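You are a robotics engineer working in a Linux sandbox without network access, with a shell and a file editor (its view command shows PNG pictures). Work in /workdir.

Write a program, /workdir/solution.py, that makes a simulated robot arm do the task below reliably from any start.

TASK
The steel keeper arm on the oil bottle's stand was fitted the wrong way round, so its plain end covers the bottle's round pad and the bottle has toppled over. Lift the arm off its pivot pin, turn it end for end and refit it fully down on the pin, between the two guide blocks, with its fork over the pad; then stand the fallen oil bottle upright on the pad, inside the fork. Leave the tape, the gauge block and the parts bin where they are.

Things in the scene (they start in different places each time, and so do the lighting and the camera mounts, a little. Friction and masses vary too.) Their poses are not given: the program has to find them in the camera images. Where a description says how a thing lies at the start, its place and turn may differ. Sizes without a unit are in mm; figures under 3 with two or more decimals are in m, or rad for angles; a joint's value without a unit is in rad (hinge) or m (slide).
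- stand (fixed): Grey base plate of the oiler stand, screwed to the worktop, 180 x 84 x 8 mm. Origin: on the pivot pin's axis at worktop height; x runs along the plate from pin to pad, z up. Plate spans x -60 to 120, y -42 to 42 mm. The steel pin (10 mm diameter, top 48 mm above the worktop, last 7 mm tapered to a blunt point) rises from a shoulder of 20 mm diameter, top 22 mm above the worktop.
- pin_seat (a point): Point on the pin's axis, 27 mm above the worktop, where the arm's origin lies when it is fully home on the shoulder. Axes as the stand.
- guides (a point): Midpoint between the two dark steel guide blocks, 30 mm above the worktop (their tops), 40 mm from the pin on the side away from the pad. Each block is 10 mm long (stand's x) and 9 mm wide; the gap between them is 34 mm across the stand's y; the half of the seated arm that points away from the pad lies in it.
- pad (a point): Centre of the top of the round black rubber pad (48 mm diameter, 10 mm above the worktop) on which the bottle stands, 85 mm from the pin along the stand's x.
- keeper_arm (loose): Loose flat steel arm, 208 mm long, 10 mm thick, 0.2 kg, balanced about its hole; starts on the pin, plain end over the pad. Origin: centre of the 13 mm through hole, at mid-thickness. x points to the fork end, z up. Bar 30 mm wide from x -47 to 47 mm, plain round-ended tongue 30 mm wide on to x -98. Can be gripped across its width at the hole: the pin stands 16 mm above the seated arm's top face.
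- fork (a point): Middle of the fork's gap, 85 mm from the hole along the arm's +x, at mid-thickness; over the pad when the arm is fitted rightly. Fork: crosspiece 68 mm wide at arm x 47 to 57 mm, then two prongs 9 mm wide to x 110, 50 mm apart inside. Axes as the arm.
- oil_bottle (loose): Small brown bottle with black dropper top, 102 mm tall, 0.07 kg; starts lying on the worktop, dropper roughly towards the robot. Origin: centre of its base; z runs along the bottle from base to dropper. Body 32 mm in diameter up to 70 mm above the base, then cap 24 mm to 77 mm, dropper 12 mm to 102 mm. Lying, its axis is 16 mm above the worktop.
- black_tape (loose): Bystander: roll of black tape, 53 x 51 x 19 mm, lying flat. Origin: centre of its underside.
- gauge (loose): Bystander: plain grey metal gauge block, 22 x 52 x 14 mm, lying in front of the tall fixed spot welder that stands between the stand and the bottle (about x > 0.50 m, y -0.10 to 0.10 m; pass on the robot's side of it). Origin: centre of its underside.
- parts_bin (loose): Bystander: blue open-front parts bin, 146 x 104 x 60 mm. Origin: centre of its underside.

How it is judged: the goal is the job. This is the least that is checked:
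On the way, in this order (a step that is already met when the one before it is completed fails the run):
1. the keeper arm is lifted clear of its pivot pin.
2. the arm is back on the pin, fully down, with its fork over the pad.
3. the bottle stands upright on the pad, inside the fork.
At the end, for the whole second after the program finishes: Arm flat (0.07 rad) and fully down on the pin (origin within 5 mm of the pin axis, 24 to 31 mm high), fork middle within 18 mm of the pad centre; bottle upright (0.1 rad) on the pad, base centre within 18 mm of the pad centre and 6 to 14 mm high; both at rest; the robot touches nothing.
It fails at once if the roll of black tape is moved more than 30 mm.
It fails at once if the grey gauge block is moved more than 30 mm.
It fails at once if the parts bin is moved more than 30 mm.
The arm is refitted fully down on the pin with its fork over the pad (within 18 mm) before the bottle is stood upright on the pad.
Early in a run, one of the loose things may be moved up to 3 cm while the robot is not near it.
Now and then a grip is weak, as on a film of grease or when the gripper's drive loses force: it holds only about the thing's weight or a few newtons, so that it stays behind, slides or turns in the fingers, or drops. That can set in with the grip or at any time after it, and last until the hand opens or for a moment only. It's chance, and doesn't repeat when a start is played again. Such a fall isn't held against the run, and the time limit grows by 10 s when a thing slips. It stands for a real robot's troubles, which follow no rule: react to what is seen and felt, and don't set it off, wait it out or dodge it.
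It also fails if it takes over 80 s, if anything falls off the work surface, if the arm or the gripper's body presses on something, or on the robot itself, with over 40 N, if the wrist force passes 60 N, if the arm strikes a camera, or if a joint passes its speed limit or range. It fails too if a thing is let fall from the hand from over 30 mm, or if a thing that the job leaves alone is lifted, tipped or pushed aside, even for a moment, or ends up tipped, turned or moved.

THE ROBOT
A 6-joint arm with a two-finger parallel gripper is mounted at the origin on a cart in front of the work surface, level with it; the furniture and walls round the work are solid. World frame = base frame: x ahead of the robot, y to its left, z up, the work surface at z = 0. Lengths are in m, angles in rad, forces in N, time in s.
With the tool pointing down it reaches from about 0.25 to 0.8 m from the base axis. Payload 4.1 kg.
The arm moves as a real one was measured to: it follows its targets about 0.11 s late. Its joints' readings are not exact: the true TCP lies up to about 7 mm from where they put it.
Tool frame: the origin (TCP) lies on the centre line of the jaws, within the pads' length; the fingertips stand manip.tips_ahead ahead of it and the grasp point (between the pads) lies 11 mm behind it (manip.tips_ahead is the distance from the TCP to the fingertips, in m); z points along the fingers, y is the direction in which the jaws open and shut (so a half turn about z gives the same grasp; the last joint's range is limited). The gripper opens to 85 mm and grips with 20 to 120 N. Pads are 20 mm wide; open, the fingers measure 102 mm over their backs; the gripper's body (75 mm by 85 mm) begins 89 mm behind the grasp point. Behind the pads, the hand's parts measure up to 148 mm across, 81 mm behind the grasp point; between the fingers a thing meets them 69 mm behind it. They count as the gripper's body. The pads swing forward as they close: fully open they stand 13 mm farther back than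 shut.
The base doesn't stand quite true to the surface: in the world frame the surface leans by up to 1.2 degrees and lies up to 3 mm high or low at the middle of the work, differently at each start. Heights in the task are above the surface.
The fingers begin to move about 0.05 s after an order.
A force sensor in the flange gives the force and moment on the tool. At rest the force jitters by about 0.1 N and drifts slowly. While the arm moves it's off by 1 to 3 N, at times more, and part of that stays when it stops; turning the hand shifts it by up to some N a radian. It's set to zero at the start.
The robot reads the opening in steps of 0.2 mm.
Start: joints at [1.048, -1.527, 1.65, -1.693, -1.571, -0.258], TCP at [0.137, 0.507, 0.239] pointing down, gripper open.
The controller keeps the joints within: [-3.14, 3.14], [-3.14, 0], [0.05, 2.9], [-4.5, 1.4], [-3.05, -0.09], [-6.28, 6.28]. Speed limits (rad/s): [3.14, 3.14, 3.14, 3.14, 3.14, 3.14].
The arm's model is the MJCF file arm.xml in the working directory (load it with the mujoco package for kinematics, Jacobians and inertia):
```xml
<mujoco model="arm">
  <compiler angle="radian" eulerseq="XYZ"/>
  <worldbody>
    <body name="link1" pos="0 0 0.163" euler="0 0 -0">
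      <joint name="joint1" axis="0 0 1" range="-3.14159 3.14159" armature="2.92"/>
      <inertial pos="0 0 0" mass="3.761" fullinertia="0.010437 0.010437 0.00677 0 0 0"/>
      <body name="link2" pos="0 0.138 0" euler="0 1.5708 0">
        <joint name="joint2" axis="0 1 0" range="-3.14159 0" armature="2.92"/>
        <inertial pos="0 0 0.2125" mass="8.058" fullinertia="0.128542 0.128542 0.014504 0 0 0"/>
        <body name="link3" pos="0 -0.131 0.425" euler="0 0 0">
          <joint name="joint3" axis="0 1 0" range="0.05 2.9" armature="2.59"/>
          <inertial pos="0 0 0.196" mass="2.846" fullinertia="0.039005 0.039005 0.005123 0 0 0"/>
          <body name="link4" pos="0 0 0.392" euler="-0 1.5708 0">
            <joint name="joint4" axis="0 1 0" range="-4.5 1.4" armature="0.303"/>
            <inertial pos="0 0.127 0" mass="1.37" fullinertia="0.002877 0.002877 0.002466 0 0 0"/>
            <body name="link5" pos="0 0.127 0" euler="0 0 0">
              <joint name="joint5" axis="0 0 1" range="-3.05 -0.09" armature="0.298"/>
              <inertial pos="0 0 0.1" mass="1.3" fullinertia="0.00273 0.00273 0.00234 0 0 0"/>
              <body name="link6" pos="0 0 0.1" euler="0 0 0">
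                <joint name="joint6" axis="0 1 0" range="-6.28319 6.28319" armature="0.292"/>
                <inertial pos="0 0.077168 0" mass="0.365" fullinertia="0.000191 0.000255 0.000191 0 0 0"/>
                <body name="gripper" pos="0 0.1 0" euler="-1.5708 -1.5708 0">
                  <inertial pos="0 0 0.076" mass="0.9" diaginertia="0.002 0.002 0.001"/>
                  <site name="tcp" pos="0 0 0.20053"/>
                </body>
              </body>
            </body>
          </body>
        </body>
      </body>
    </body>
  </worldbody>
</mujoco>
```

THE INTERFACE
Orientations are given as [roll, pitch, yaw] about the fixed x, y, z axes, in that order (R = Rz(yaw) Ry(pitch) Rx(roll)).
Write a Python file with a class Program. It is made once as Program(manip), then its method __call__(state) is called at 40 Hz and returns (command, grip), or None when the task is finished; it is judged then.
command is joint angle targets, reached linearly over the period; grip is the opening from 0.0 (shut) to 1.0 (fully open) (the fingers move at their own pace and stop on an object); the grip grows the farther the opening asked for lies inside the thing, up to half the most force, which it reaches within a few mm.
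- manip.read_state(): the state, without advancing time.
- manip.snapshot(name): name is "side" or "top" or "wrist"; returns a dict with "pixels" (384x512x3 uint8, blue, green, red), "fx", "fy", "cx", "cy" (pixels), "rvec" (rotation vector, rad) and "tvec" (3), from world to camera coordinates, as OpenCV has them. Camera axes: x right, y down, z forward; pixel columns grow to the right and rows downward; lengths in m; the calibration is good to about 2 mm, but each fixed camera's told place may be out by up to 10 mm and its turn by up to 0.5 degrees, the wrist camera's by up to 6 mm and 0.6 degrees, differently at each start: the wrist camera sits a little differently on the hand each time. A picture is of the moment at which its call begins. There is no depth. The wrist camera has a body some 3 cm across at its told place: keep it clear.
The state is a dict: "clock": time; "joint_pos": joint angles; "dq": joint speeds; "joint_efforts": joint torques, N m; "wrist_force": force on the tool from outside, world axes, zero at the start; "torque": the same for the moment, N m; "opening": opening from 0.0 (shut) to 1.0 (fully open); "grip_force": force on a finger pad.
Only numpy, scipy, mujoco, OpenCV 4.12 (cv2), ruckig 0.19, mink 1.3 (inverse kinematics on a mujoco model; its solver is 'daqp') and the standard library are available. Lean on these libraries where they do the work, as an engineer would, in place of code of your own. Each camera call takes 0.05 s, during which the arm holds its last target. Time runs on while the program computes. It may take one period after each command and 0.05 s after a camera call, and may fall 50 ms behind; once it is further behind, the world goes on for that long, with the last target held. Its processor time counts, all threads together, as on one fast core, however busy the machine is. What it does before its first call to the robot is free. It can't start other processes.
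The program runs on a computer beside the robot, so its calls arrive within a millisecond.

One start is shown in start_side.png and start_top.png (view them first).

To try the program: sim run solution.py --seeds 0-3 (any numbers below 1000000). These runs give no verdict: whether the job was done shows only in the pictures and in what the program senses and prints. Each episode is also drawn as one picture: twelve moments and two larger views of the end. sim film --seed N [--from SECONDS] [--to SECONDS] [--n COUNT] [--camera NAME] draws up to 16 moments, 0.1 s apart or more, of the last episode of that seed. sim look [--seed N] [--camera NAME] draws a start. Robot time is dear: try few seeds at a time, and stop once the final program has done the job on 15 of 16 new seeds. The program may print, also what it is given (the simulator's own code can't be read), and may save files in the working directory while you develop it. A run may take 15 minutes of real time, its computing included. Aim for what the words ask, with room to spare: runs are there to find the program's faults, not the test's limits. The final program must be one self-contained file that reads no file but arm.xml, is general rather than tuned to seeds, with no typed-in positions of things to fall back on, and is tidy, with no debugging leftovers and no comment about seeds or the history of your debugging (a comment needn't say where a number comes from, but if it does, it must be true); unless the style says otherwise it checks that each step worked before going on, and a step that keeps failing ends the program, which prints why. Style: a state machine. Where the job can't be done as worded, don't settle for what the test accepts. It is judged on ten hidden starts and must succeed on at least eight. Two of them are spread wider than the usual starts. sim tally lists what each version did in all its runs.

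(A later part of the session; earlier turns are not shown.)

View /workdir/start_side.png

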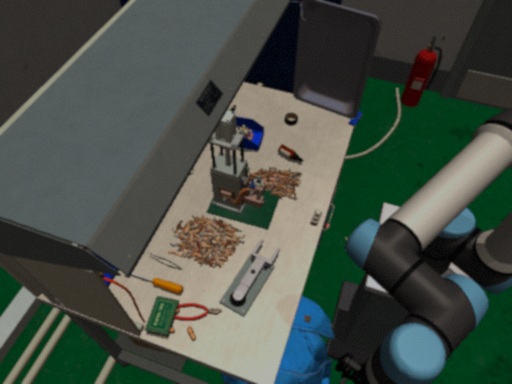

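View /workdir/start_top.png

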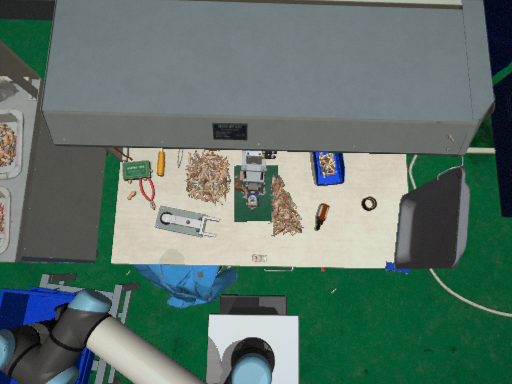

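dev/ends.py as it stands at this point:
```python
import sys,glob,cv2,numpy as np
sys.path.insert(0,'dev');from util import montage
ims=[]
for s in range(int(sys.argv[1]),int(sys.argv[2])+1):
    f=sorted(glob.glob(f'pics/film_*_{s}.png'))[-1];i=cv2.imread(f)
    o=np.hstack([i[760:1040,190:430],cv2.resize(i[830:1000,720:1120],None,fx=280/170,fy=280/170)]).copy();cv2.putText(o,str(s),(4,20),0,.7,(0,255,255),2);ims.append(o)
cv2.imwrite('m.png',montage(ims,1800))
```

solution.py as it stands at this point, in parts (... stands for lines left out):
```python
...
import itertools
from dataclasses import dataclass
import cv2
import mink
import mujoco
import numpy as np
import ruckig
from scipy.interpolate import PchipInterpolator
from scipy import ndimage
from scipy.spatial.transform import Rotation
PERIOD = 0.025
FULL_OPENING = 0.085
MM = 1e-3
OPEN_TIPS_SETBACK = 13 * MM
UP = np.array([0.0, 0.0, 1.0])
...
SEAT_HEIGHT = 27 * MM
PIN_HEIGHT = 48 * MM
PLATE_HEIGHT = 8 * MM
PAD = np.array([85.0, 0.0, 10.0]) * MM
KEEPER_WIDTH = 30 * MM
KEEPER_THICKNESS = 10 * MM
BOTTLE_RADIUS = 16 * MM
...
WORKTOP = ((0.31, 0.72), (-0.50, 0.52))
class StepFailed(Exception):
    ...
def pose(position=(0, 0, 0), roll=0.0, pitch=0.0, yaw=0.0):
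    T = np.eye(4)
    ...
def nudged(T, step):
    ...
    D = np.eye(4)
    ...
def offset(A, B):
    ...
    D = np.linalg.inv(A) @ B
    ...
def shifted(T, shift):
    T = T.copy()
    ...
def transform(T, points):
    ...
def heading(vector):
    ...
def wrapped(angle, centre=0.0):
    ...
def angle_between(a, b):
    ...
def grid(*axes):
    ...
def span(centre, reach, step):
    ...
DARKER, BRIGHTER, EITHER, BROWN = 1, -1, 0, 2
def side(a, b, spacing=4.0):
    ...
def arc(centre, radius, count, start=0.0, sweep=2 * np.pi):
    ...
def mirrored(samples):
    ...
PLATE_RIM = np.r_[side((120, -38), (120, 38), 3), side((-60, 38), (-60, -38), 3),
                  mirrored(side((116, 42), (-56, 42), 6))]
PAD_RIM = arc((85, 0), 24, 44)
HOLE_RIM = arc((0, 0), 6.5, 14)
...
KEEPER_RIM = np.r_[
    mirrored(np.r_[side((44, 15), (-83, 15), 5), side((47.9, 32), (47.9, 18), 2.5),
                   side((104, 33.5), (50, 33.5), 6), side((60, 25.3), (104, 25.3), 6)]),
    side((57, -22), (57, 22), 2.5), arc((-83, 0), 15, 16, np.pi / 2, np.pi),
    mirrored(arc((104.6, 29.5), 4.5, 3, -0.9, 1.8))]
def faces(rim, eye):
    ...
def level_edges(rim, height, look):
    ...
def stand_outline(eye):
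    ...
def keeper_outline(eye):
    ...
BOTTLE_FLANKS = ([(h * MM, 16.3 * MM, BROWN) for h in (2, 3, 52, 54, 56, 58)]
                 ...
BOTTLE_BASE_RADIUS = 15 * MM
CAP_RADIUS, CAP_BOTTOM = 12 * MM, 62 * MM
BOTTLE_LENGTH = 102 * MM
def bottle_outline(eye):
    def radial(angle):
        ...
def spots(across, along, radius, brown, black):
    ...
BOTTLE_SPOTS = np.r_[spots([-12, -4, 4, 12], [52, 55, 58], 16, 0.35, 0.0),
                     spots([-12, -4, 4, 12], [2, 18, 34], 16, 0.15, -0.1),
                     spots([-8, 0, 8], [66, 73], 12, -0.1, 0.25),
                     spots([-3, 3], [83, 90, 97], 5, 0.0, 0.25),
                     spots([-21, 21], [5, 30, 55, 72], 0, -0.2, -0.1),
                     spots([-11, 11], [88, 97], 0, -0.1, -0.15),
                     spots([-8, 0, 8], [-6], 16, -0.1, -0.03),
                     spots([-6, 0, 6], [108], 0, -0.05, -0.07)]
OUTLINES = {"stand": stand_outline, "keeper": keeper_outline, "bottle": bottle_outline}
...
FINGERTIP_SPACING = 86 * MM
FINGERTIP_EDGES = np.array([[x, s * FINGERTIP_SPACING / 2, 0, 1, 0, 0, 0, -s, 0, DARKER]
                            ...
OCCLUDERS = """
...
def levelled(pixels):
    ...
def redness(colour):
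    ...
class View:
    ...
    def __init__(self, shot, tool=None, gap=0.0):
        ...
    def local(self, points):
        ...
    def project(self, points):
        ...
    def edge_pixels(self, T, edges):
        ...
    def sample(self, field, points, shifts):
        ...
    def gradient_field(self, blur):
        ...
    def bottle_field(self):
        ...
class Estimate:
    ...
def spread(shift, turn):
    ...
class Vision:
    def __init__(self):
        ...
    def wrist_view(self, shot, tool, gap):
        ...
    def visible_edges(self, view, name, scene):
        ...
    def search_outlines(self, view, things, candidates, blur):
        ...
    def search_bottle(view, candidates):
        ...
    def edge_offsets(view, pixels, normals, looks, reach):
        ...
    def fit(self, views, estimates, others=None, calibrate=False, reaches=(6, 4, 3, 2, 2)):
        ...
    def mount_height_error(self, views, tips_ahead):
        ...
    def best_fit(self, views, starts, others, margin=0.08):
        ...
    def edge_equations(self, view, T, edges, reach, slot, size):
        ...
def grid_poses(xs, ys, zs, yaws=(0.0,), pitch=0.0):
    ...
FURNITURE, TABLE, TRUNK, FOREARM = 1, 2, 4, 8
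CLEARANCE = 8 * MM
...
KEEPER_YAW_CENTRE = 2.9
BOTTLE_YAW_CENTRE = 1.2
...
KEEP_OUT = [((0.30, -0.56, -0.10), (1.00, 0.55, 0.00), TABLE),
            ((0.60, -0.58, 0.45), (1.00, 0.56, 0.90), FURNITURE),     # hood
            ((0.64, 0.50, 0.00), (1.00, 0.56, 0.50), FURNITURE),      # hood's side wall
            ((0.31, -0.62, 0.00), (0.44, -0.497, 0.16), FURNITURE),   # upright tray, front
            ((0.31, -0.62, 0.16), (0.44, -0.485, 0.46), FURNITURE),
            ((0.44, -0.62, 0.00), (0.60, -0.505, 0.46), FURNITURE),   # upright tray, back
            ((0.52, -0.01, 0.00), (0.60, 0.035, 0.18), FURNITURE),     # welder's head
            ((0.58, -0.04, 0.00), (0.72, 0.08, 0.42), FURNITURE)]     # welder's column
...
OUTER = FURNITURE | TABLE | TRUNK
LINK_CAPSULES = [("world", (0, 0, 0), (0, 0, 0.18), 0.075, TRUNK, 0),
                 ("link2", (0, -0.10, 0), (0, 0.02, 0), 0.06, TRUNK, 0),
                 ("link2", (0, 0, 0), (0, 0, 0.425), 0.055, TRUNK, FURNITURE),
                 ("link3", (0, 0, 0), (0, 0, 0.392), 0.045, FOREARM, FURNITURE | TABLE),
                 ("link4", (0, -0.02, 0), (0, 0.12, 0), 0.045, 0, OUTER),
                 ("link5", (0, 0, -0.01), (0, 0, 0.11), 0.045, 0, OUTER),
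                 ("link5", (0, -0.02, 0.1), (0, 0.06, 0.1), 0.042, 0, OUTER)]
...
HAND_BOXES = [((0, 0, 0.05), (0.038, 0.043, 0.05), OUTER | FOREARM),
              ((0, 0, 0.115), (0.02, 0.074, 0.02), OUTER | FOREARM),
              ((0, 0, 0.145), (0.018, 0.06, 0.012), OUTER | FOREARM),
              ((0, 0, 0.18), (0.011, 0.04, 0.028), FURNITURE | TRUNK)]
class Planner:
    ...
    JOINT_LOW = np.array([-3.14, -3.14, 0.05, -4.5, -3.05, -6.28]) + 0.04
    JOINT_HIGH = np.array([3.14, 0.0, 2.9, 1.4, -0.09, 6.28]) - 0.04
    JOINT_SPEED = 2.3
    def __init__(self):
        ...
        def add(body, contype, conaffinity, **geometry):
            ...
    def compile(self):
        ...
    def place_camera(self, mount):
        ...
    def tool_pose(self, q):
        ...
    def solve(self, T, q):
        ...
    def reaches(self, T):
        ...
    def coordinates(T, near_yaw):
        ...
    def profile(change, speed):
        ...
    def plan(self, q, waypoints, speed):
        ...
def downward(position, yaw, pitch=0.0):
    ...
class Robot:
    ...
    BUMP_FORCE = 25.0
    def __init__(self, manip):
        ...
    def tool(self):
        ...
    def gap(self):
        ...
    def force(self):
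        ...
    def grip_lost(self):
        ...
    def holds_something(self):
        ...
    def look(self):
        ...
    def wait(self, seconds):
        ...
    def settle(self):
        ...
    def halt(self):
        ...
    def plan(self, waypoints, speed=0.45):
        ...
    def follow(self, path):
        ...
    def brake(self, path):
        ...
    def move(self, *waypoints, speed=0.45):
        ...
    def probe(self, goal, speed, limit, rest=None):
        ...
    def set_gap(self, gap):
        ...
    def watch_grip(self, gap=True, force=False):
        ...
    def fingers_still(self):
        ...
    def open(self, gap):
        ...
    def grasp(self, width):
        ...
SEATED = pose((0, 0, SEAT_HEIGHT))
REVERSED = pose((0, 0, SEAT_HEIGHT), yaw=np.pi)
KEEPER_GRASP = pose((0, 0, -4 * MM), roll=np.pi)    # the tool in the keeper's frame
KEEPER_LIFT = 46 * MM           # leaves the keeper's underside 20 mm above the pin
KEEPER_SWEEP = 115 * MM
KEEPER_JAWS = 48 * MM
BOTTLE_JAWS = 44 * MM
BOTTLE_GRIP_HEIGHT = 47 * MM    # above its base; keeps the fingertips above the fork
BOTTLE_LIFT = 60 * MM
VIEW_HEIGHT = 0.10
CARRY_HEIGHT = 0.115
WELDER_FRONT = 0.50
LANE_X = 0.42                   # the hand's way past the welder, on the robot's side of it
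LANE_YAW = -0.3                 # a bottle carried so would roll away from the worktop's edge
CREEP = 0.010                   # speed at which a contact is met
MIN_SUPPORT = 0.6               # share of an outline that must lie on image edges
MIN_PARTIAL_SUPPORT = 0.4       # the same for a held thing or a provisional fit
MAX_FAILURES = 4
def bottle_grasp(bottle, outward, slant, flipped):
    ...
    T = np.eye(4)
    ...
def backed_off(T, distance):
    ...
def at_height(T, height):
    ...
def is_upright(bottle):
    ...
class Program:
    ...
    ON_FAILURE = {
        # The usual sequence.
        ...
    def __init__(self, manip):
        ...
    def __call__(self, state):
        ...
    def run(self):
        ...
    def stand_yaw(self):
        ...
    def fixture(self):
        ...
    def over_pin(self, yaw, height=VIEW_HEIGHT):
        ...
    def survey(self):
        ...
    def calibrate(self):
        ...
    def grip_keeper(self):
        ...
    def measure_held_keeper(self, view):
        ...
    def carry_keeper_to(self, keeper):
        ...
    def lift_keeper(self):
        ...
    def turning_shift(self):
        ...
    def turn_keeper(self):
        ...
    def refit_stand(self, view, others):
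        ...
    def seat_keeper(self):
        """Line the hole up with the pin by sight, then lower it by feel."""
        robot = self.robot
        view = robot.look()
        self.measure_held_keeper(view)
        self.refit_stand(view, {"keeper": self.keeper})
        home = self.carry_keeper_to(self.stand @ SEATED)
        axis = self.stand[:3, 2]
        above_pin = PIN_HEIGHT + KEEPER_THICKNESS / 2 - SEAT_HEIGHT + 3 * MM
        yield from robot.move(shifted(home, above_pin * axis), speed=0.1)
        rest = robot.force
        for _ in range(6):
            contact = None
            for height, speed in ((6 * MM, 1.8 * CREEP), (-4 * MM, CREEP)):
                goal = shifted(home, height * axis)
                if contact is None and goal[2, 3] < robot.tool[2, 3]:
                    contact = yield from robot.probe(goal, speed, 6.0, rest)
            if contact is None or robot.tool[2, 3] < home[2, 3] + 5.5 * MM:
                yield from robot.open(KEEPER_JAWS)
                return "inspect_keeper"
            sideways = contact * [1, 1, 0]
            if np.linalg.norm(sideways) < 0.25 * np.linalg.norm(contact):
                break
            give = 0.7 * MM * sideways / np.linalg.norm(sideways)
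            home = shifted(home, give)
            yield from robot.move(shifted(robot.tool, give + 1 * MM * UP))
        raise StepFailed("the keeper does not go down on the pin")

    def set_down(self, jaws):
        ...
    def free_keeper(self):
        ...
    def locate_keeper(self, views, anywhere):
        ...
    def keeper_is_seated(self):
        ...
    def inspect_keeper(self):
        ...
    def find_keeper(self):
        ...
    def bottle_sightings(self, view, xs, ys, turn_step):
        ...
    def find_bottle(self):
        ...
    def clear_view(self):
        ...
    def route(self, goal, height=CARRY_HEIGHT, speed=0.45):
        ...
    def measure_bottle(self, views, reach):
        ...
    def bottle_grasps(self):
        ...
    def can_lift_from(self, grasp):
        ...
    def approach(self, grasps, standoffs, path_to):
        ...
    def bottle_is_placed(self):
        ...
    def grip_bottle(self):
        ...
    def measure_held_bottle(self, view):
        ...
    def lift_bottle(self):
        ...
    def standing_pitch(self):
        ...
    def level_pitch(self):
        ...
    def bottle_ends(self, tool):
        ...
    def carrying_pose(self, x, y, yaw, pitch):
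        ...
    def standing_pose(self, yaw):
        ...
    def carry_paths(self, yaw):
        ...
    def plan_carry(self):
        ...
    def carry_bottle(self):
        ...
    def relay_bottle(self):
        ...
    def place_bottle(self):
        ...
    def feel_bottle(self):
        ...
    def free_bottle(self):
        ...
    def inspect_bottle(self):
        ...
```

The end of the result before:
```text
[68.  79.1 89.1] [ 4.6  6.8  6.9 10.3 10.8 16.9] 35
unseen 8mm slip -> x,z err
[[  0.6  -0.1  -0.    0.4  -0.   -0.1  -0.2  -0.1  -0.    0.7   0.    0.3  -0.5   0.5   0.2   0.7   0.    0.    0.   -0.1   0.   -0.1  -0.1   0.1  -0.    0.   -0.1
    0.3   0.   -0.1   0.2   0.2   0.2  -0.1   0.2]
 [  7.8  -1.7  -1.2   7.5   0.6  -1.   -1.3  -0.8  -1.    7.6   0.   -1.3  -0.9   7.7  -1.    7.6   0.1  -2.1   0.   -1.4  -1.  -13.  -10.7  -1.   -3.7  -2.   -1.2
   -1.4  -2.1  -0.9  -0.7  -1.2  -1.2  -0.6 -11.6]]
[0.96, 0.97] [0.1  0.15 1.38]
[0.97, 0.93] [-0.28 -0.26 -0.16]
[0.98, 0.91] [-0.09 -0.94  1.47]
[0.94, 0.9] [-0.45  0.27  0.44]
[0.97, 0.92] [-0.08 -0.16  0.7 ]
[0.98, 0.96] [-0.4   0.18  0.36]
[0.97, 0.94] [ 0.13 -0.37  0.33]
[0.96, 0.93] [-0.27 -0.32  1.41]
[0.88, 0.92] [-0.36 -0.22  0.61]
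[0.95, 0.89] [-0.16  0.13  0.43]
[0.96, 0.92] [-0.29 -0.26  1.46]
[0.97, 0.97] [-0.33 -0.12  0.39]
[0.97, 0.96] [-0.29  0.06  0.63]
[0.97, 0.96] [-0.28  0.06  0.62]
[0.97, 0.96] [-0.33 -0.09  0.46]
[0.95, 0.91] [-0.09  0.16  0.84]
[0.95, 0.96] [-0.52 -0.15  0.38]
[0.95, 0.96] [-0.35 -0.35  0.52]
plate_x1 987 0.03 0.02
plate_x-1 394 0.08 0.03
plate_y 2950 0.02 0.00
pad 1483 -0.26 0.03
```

```bash
cd /workdir; python - <<'E'
s=open('solution.py').read()
a=s.index("            if contact is None or robot.tool[2, 3] < home[2, 3] + 5.5");b=s.index("            give = ")
s=s[:a]+'''            short = robot.tool[2, 3] - home[2, 3]
            sideways = np.zeros(3) if contact is None else contact * [1, 1, 0]
            glancing = contact is not None and np.linalg.norm(sideways) > 0.3 * abs(contact[2])
            # A square stop well down the pin is the shoulder, met early after a slip, or a
            # guide; the inspection tells which.
            if short < (5 * MM if glancing else 13 * MM):
                yield from robot.open(KEEPER_JAWS)
                return "inspect_keeper"
            if not glancing:
                break
'''+s[b:]
open('solution.py','w').write(s)
E
awk 'length>100' solution.py; sim run solution.py --seeds 3000-3003; sim run solution.py --seeds 3004-3007; python dev/ends.py 3000 3007
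```

View /workdir/m.png

```text
seed 3000: ran (34.51 s, 1.11 s of it while the program computed)
  peaks (forces smoothed over 0.04 s; joint_speed as a share of its limit): {'wrist_N': 12.72, 'joint_speed': 0.64}
  printed:
    Done after 33.2 s.
seed 3001: ran (41.82 s, 0.92 s of it while the program computed)
  peaks (forces smoothed over 0.04 s; joint_speed as a share of its limit): {'wrist_N': 8.64, 'joint_speed': 0.7}
  printed:
    10.5 s: turn_keeper failed: the grip gave way
    12.2 s: inspect_keeper failed: the keeper is not seen seated with its fork over the pad
    Done after 40.5 s.
seed 3002: ran (33.98 s, 1.41 s of it while the program computed)
  peaks (forces smoothed over 0.04 s; joint_speed as a share of its limit): {'wrist_N': 13.42, 'joint_speed': 0.64}
  printed:
    Done after 32.6 s.
seed 3003: ran (35.25 s, 1.23 s of it while the program computed)
  peaks (forces smoothed over 0.04 s; joint_speed as a share of its limit): {'wrist_N': 8.58, 'joint_speed': 0.7}
  printed:
    Done after 33.9 s.
seed 3000 drawn, picture: /workdir/pics/film_28_3000.png
seed 3001 drawn, picture: /workdir/pics/film_28_3001.png
seed 3002 drawn, picture: /workdir/pics/film_28_3002.png
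seed 3003 drawn, picture: /workdir/pics/film_28_3003.png
4 run
seed 3004: ran (33.57 s, 0.97 s of it while the program computed)
  peaks (forces smoothed over 0.04 s; joint_speed as a share of its limit): {'wrist_N': 9.89, 'joint_speed': 0.63}
  printed:
    Done after 32.2 s.
seed 3005: ran (34.4 s, 0.95 s of it while the program computed)
  peaks (forces smoothed over 0.04 s; joint_speed as a share of its limit): {'wrist_N': 9.79, 'joint_speed': 0.63}
  printed:
    Done after 33.0 s.
seed 3006: ran (34.85 s, 1.15 s of it while the program computed)
  peaks (forces smoothed over 0.04 s; joint_speed as a share of its limit): {'wrist_N': 11.11, 'joint_speed': 0.63}
  printed:
    Done after 33.5 s.
seed 3007: ran (35.09 s, 1.42 s of it while the program computed)
  peaks (forces smoothed over 0.04 s; joint_speed as a share of its limit): {'wrist_N': 8.84, 'joint_speed': 0.7}
  printed:
    Done after 33.7 s.
seed 3004 drawn, picture: /workdir/pics/film_32_3004.png
seed 3005 drawn, picture: /workdir/pics/film_32_3005.png
seed 3006 drawn, picture: /workdir/pics/film_32_3006.png
seed 3007 drawn, picture: /workdir/pics/film_32_3007.png
4 run
```

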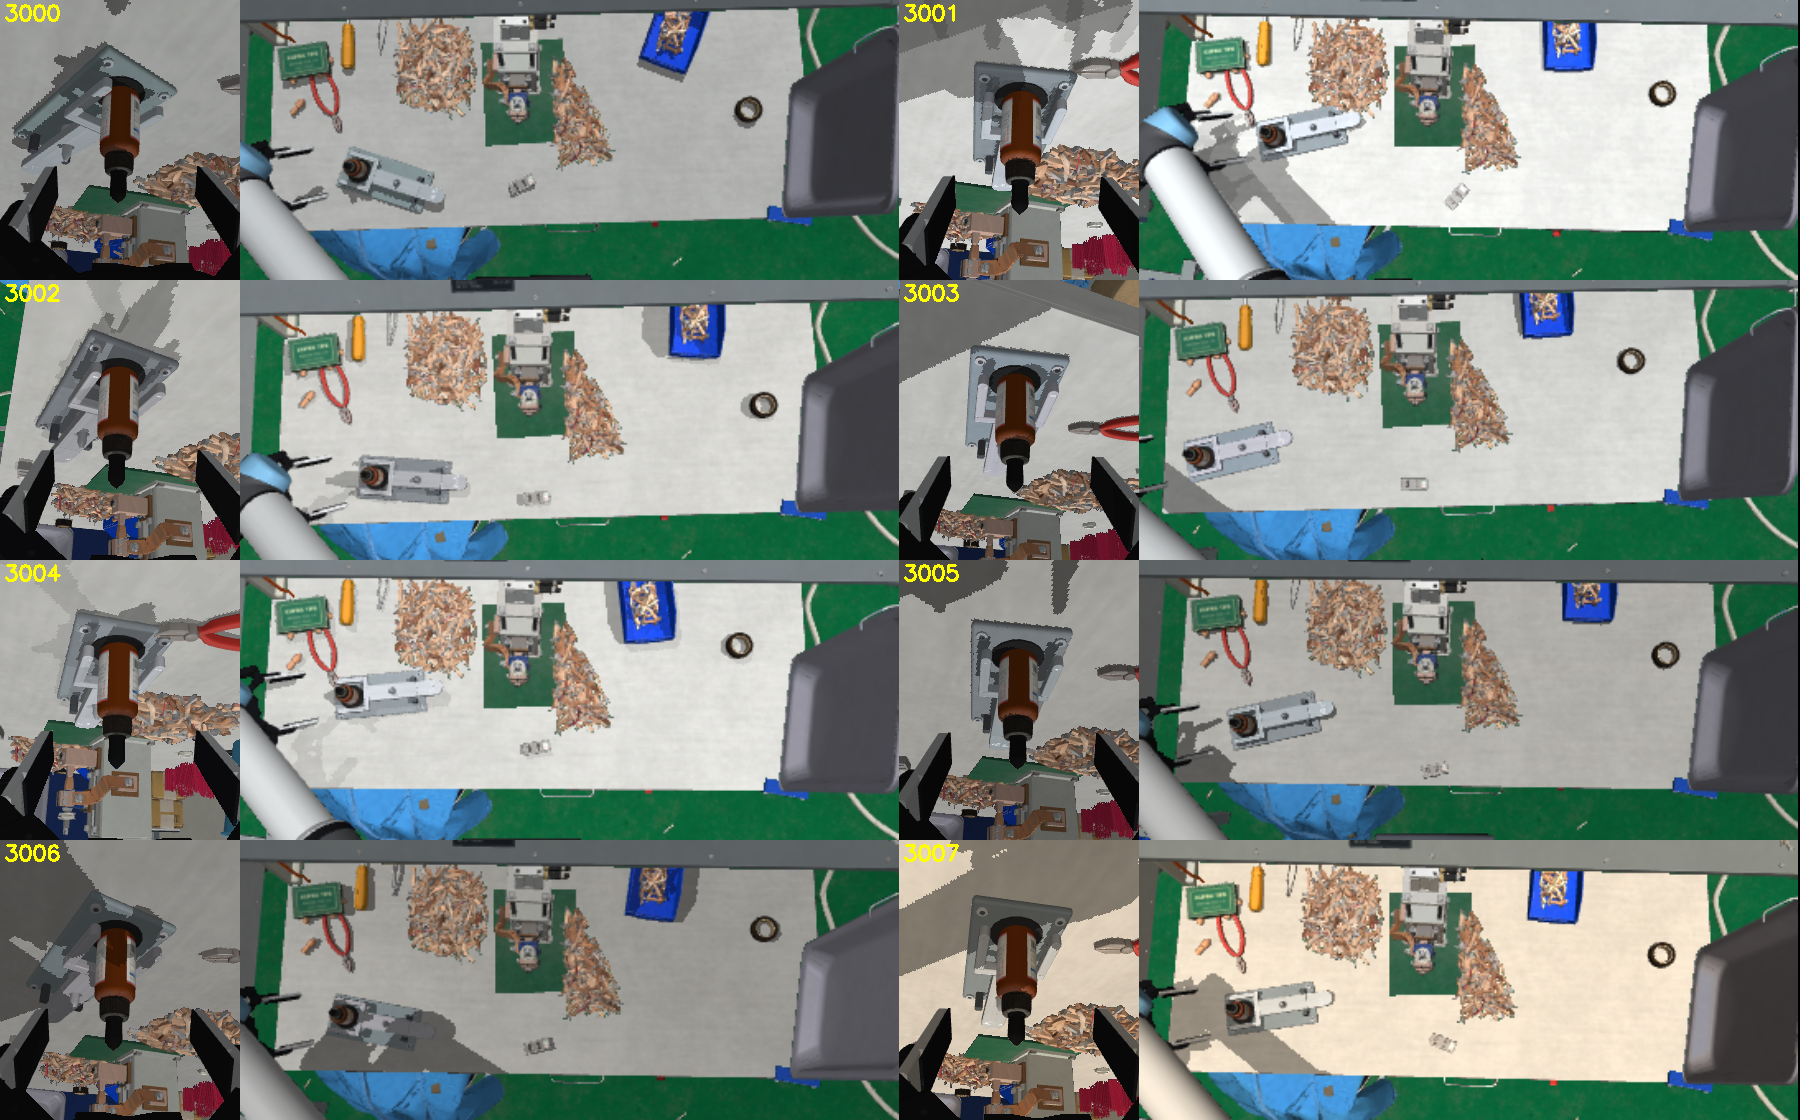

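```bash
cd /workdir; sim run solution.py --seeds 3008-3011; sim run solution.py --seeds 3012-3015; python dev/ends.py 3008 3015
```

View /workdir/m.png

```text
seed 3008: ran (34.75 s, 1.27 s of it while the program computed)
  peaks (forces smoothed over 0.04 s; joint_speed as a share of its limit): {'wrist_N': 8.02, 'joint_speed': 0.7}
  printed:
    Done after 33.4 s.
seed 3009: ran (34.88 s, 1.8 s of it while the program computed)
  peaks (forces smoothed over 0.04 s; joint_speed as a share of its limit): {'wrist_N': 10.64, 'joint_speed': 0.71}
  printed:
    Done after 33.5 s.
seed 3010: ran (35.53 s, 1.52 s of it while the program computed)
  peaks (forces smoothed over 0.04 s; joint_speed as a share of its limit): {'wrist_N': 10.22, 'joint_speed': 0.63}
  printed:
    24.9 s: carry_bottle failed: the grip gave way
    Done after 34.2 s.
seed 3011: ran (34.03 s, 1.3 s of it while the program computed)
  peaks (forces smoothed over 0.04 s; joint_speed as a share of its limit): {'wrist_N': 9.24, 'joint_speed': 0.63}
  printed:
    Done after 32.7 s.
seed 3008 drawn, picture: /workdir/pics/film_36_3008.png
seed 3009 drawn, picture: /workdir/pics/film_36_3009.png
seed 3010 drawn, picture: /workdir/pics/film_36_3010.png
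seed 3011 drawn, picture: /workdir/pics/film_36_3011.png
4 run
seed 3012: ran (34.3 s, 1.57 s of it while the program computed)
  peaks (forces smoothed over 0.04 s; joint_speed as a share of its limit): {'wrist_N': 9.47, 'joint_speed': 0.71}
  printed:
    Done after 33.0 s.
seed 3013: ran (35.16 s, 1.21 s of it while the program computed)
  peaks (forces smoothed over 0.04 s; joint_speed as a share of its limit): {'wrist_N': 10.08, 'joint_speed': 0.71}
  printed:
    Done after 33.8 s.
seed 3014: ran (28.86 s, 2.66 s of it while the program computed)
  peaks (forces smoothed over 0.04 s; joint_speed as a share of its limit): {'wrist_N': 8.89, 'joint_speed': 0.63}
  printed:
    19.7 s: grip_bottle failed: the bottle is out of reach
    22.2 s: grip_bottle failed: the bottle is out of reach
    24.7 s: grip_bottle failed: the bottle is out of reach
    27.3 s: grip_bottle failed: the bottle is out of reach
    Giving up: grip_bottle failed 4 times.
seed 3015: ran (51.15 s, 2.35 s of it while the program computed)
  peaks (forces smoothed over 0.04 s; joint_speed as a share of its limit): {'wrist_N': 12.31, 'joint_speed': 0.72}
  printed:
    32.4 s: inspect_bottle failed: the bottle is not seen standing on the pad
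    Done after 49.8 s.
seed 3012 drawn, picture: /workdir/pics/film_40_3012.png
seed 3013 drawn, picture: /workdir/pics/film_40_3013.png
seed 3014 drawn, picture: /workdir/pics/film_40_3014.png
seed 3015 drawn, picture: /workdir/pics/film_40_3015.png
4 run
```

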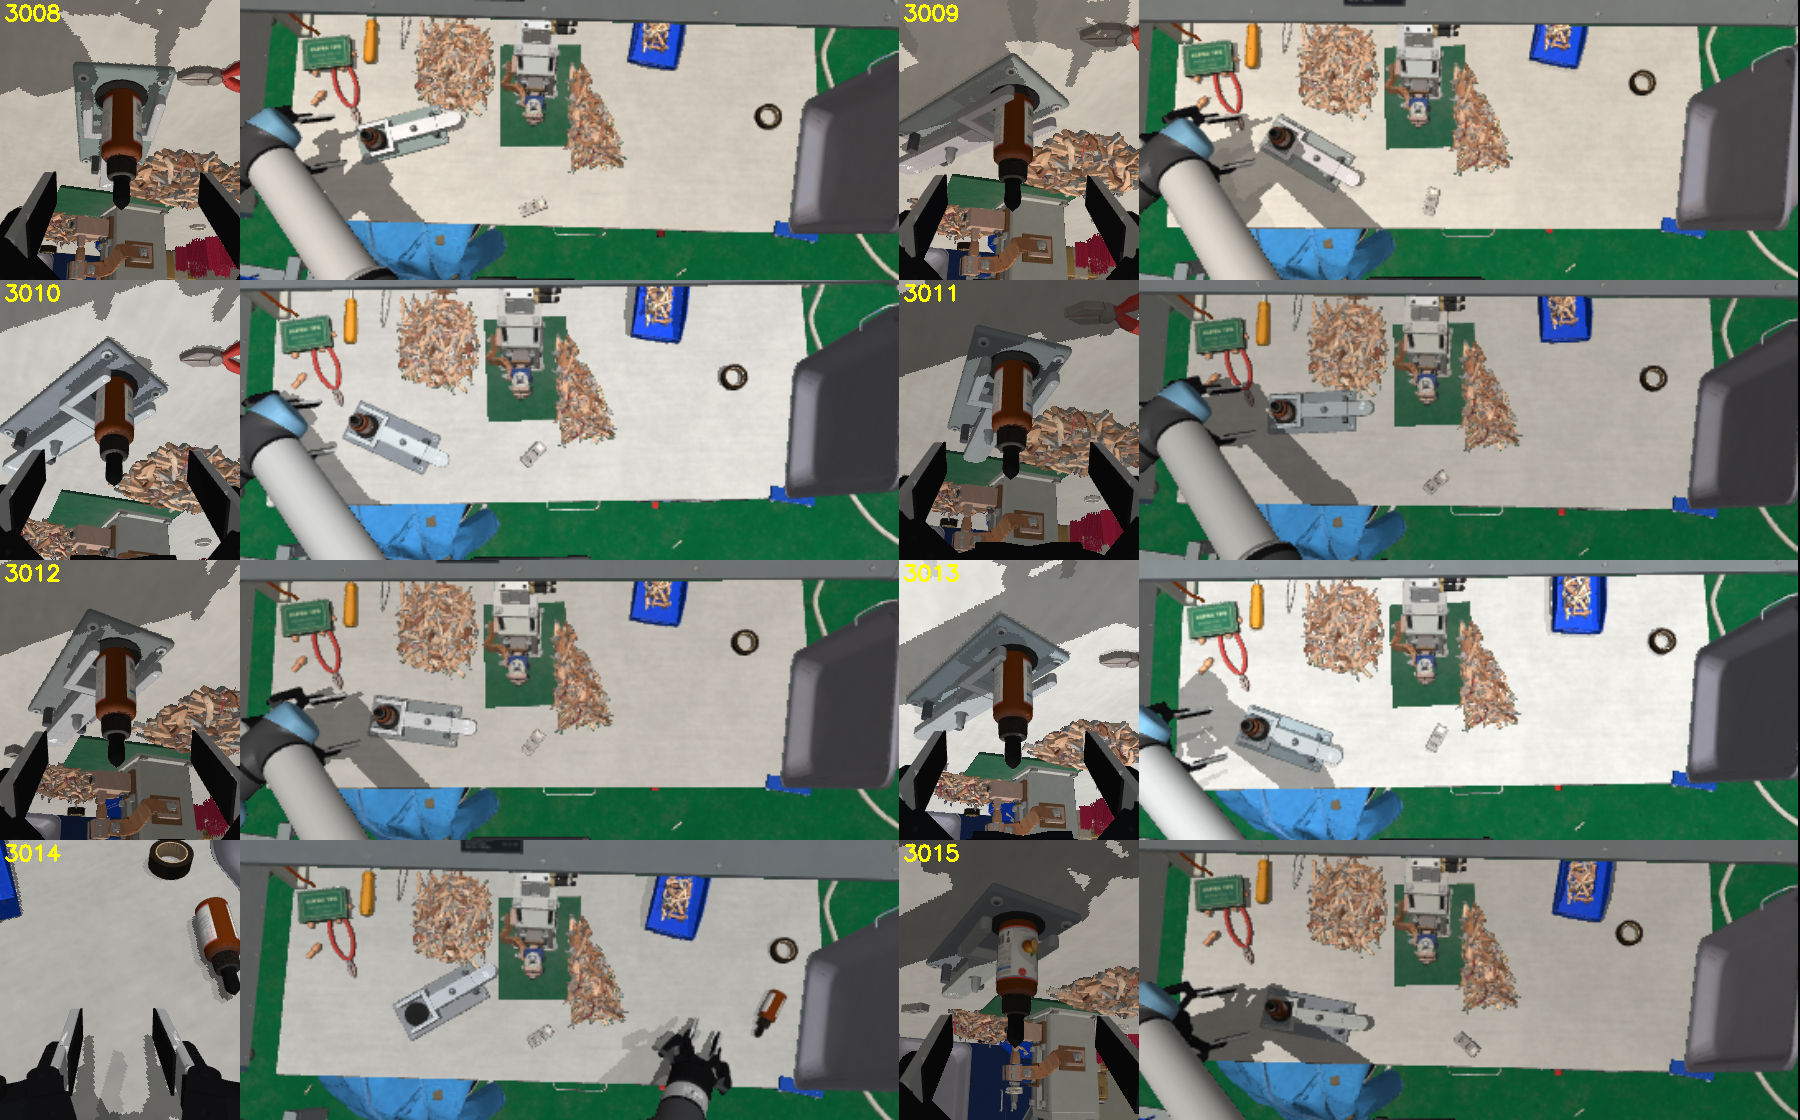

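```bash
cd /workdir; sim film --seed 3015 --from 26.5 --to 34 --n 16 --camera wrist; sim film --seed 3015 --from 34 --to 50 --n 16 --camera wrist; sim tally | tail -25
```

View /workdir/pics/part_6_3015.png

View /workdir/pics/part_7_3015.png

View /workdir/pics/film_40_3014.png

```text
picture: /workdir/pics/part_6_3015.png
picture: /workdir/pics/part_7_3015.png
versions 1-4: 5 runs
version 5, dev_run.py: 4 runs, on seeds 4-7; peak wrist force 12 N, highest fall 24 mm, largest shift of a thing to be left alone 0 mm
version 6, dev_run.py: 3 runs, on seeds 111,122,128; peak wrist force 11 N, highest fall 0 mm, largest shift of a thing to be left alone 0 mm
version 7, dev_run.py: 1 runs, on seeds 111; peak wrist force 11 N, highest fall 52 mm, largest shift of a thing to be left alone 0 mm
version 8, dev_run.py: 1 runs, on seeds 8; peak wrist force 10 N, highest fall 692 mm, largest shift of a thing to be left alone 0 mm
version 9, dev_run.py: 1 runs, on seeds 9; peak wrist force 12 N, highest fall 741 mm, largest shift of a thing to be left alone 0 mm
version 10, dev_run.py: 1 runs, on seeds 9; peak wrist force 12 N, highest fall 17 mm, largest shift of a thing to be left alone 0 mm
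version 11, dev_run.py: 1 runs, on seeds 8; peak wrist force 10 N, highest fall 29 mm, largest shift of a thing to be left alone 0 mm
version 12, dev_run.py: 1 runs, on seeds 10; peak wrist force 14 N, highest fall 9 mm, largest shift of a thing to be left alone 0 mm
version 13, dev_run.py: 1 runs, on seeds 11; peak wrist force 21 N, highest fall 34 mm, largest shift of a thing to be left alone 0 mm
version 14, solution.py: 4 runs, on seeds 2000-2003; peak wrist force 10 N, highest fall 0 mm, largest shift of a thing to be left alone 0 mm
version 15, dev_run.py: 1 runs, on seeds 2003; peak wrist force 9 N, highest fall 0 mm, largest shift of a thing to be left alone 0 mm
version 16, solution.py as it stands: 16 runs, on seeds 3000-3015; peak wrist force 13 N, highest fall 18 mm, largest shift of a thing to be left alone 0 mm
```

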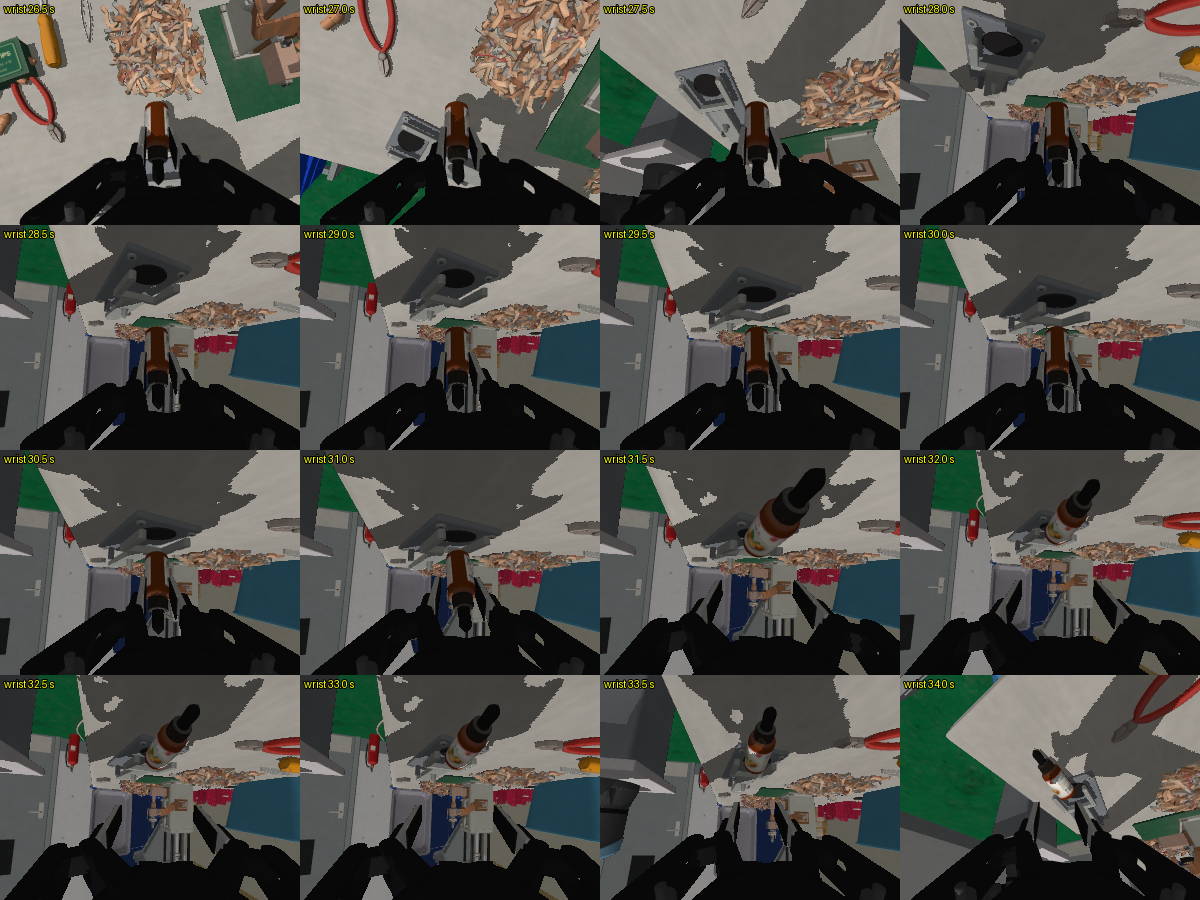

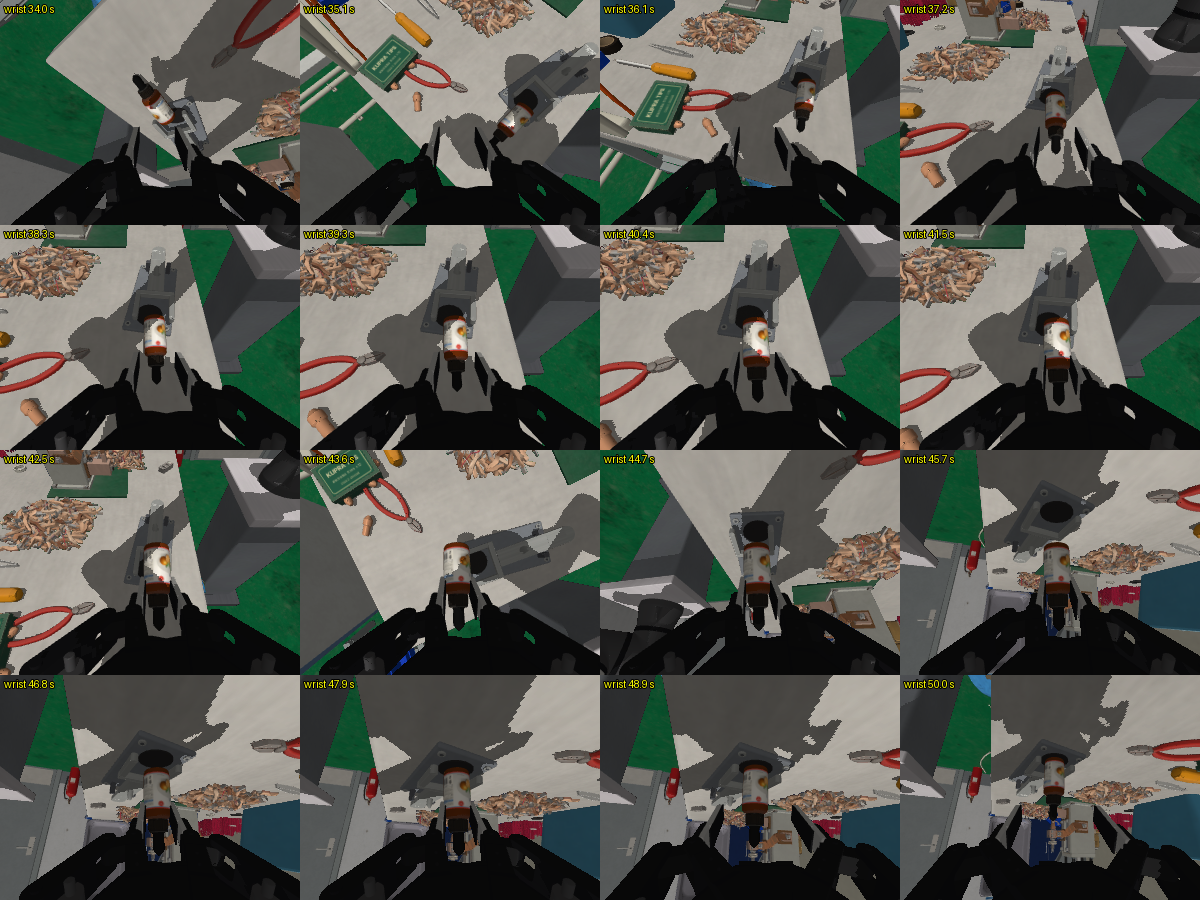

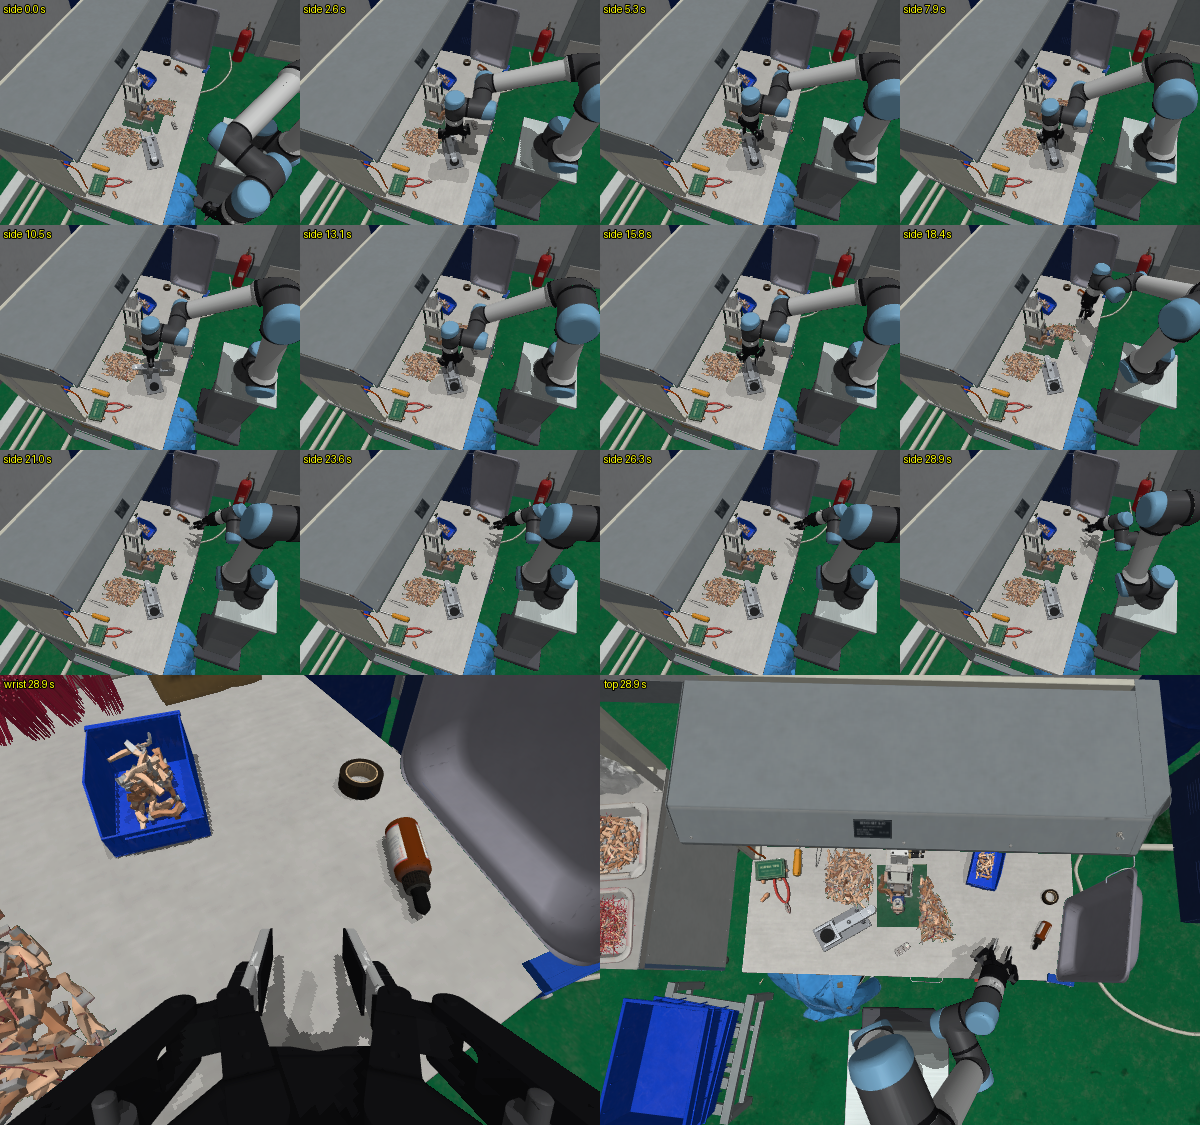

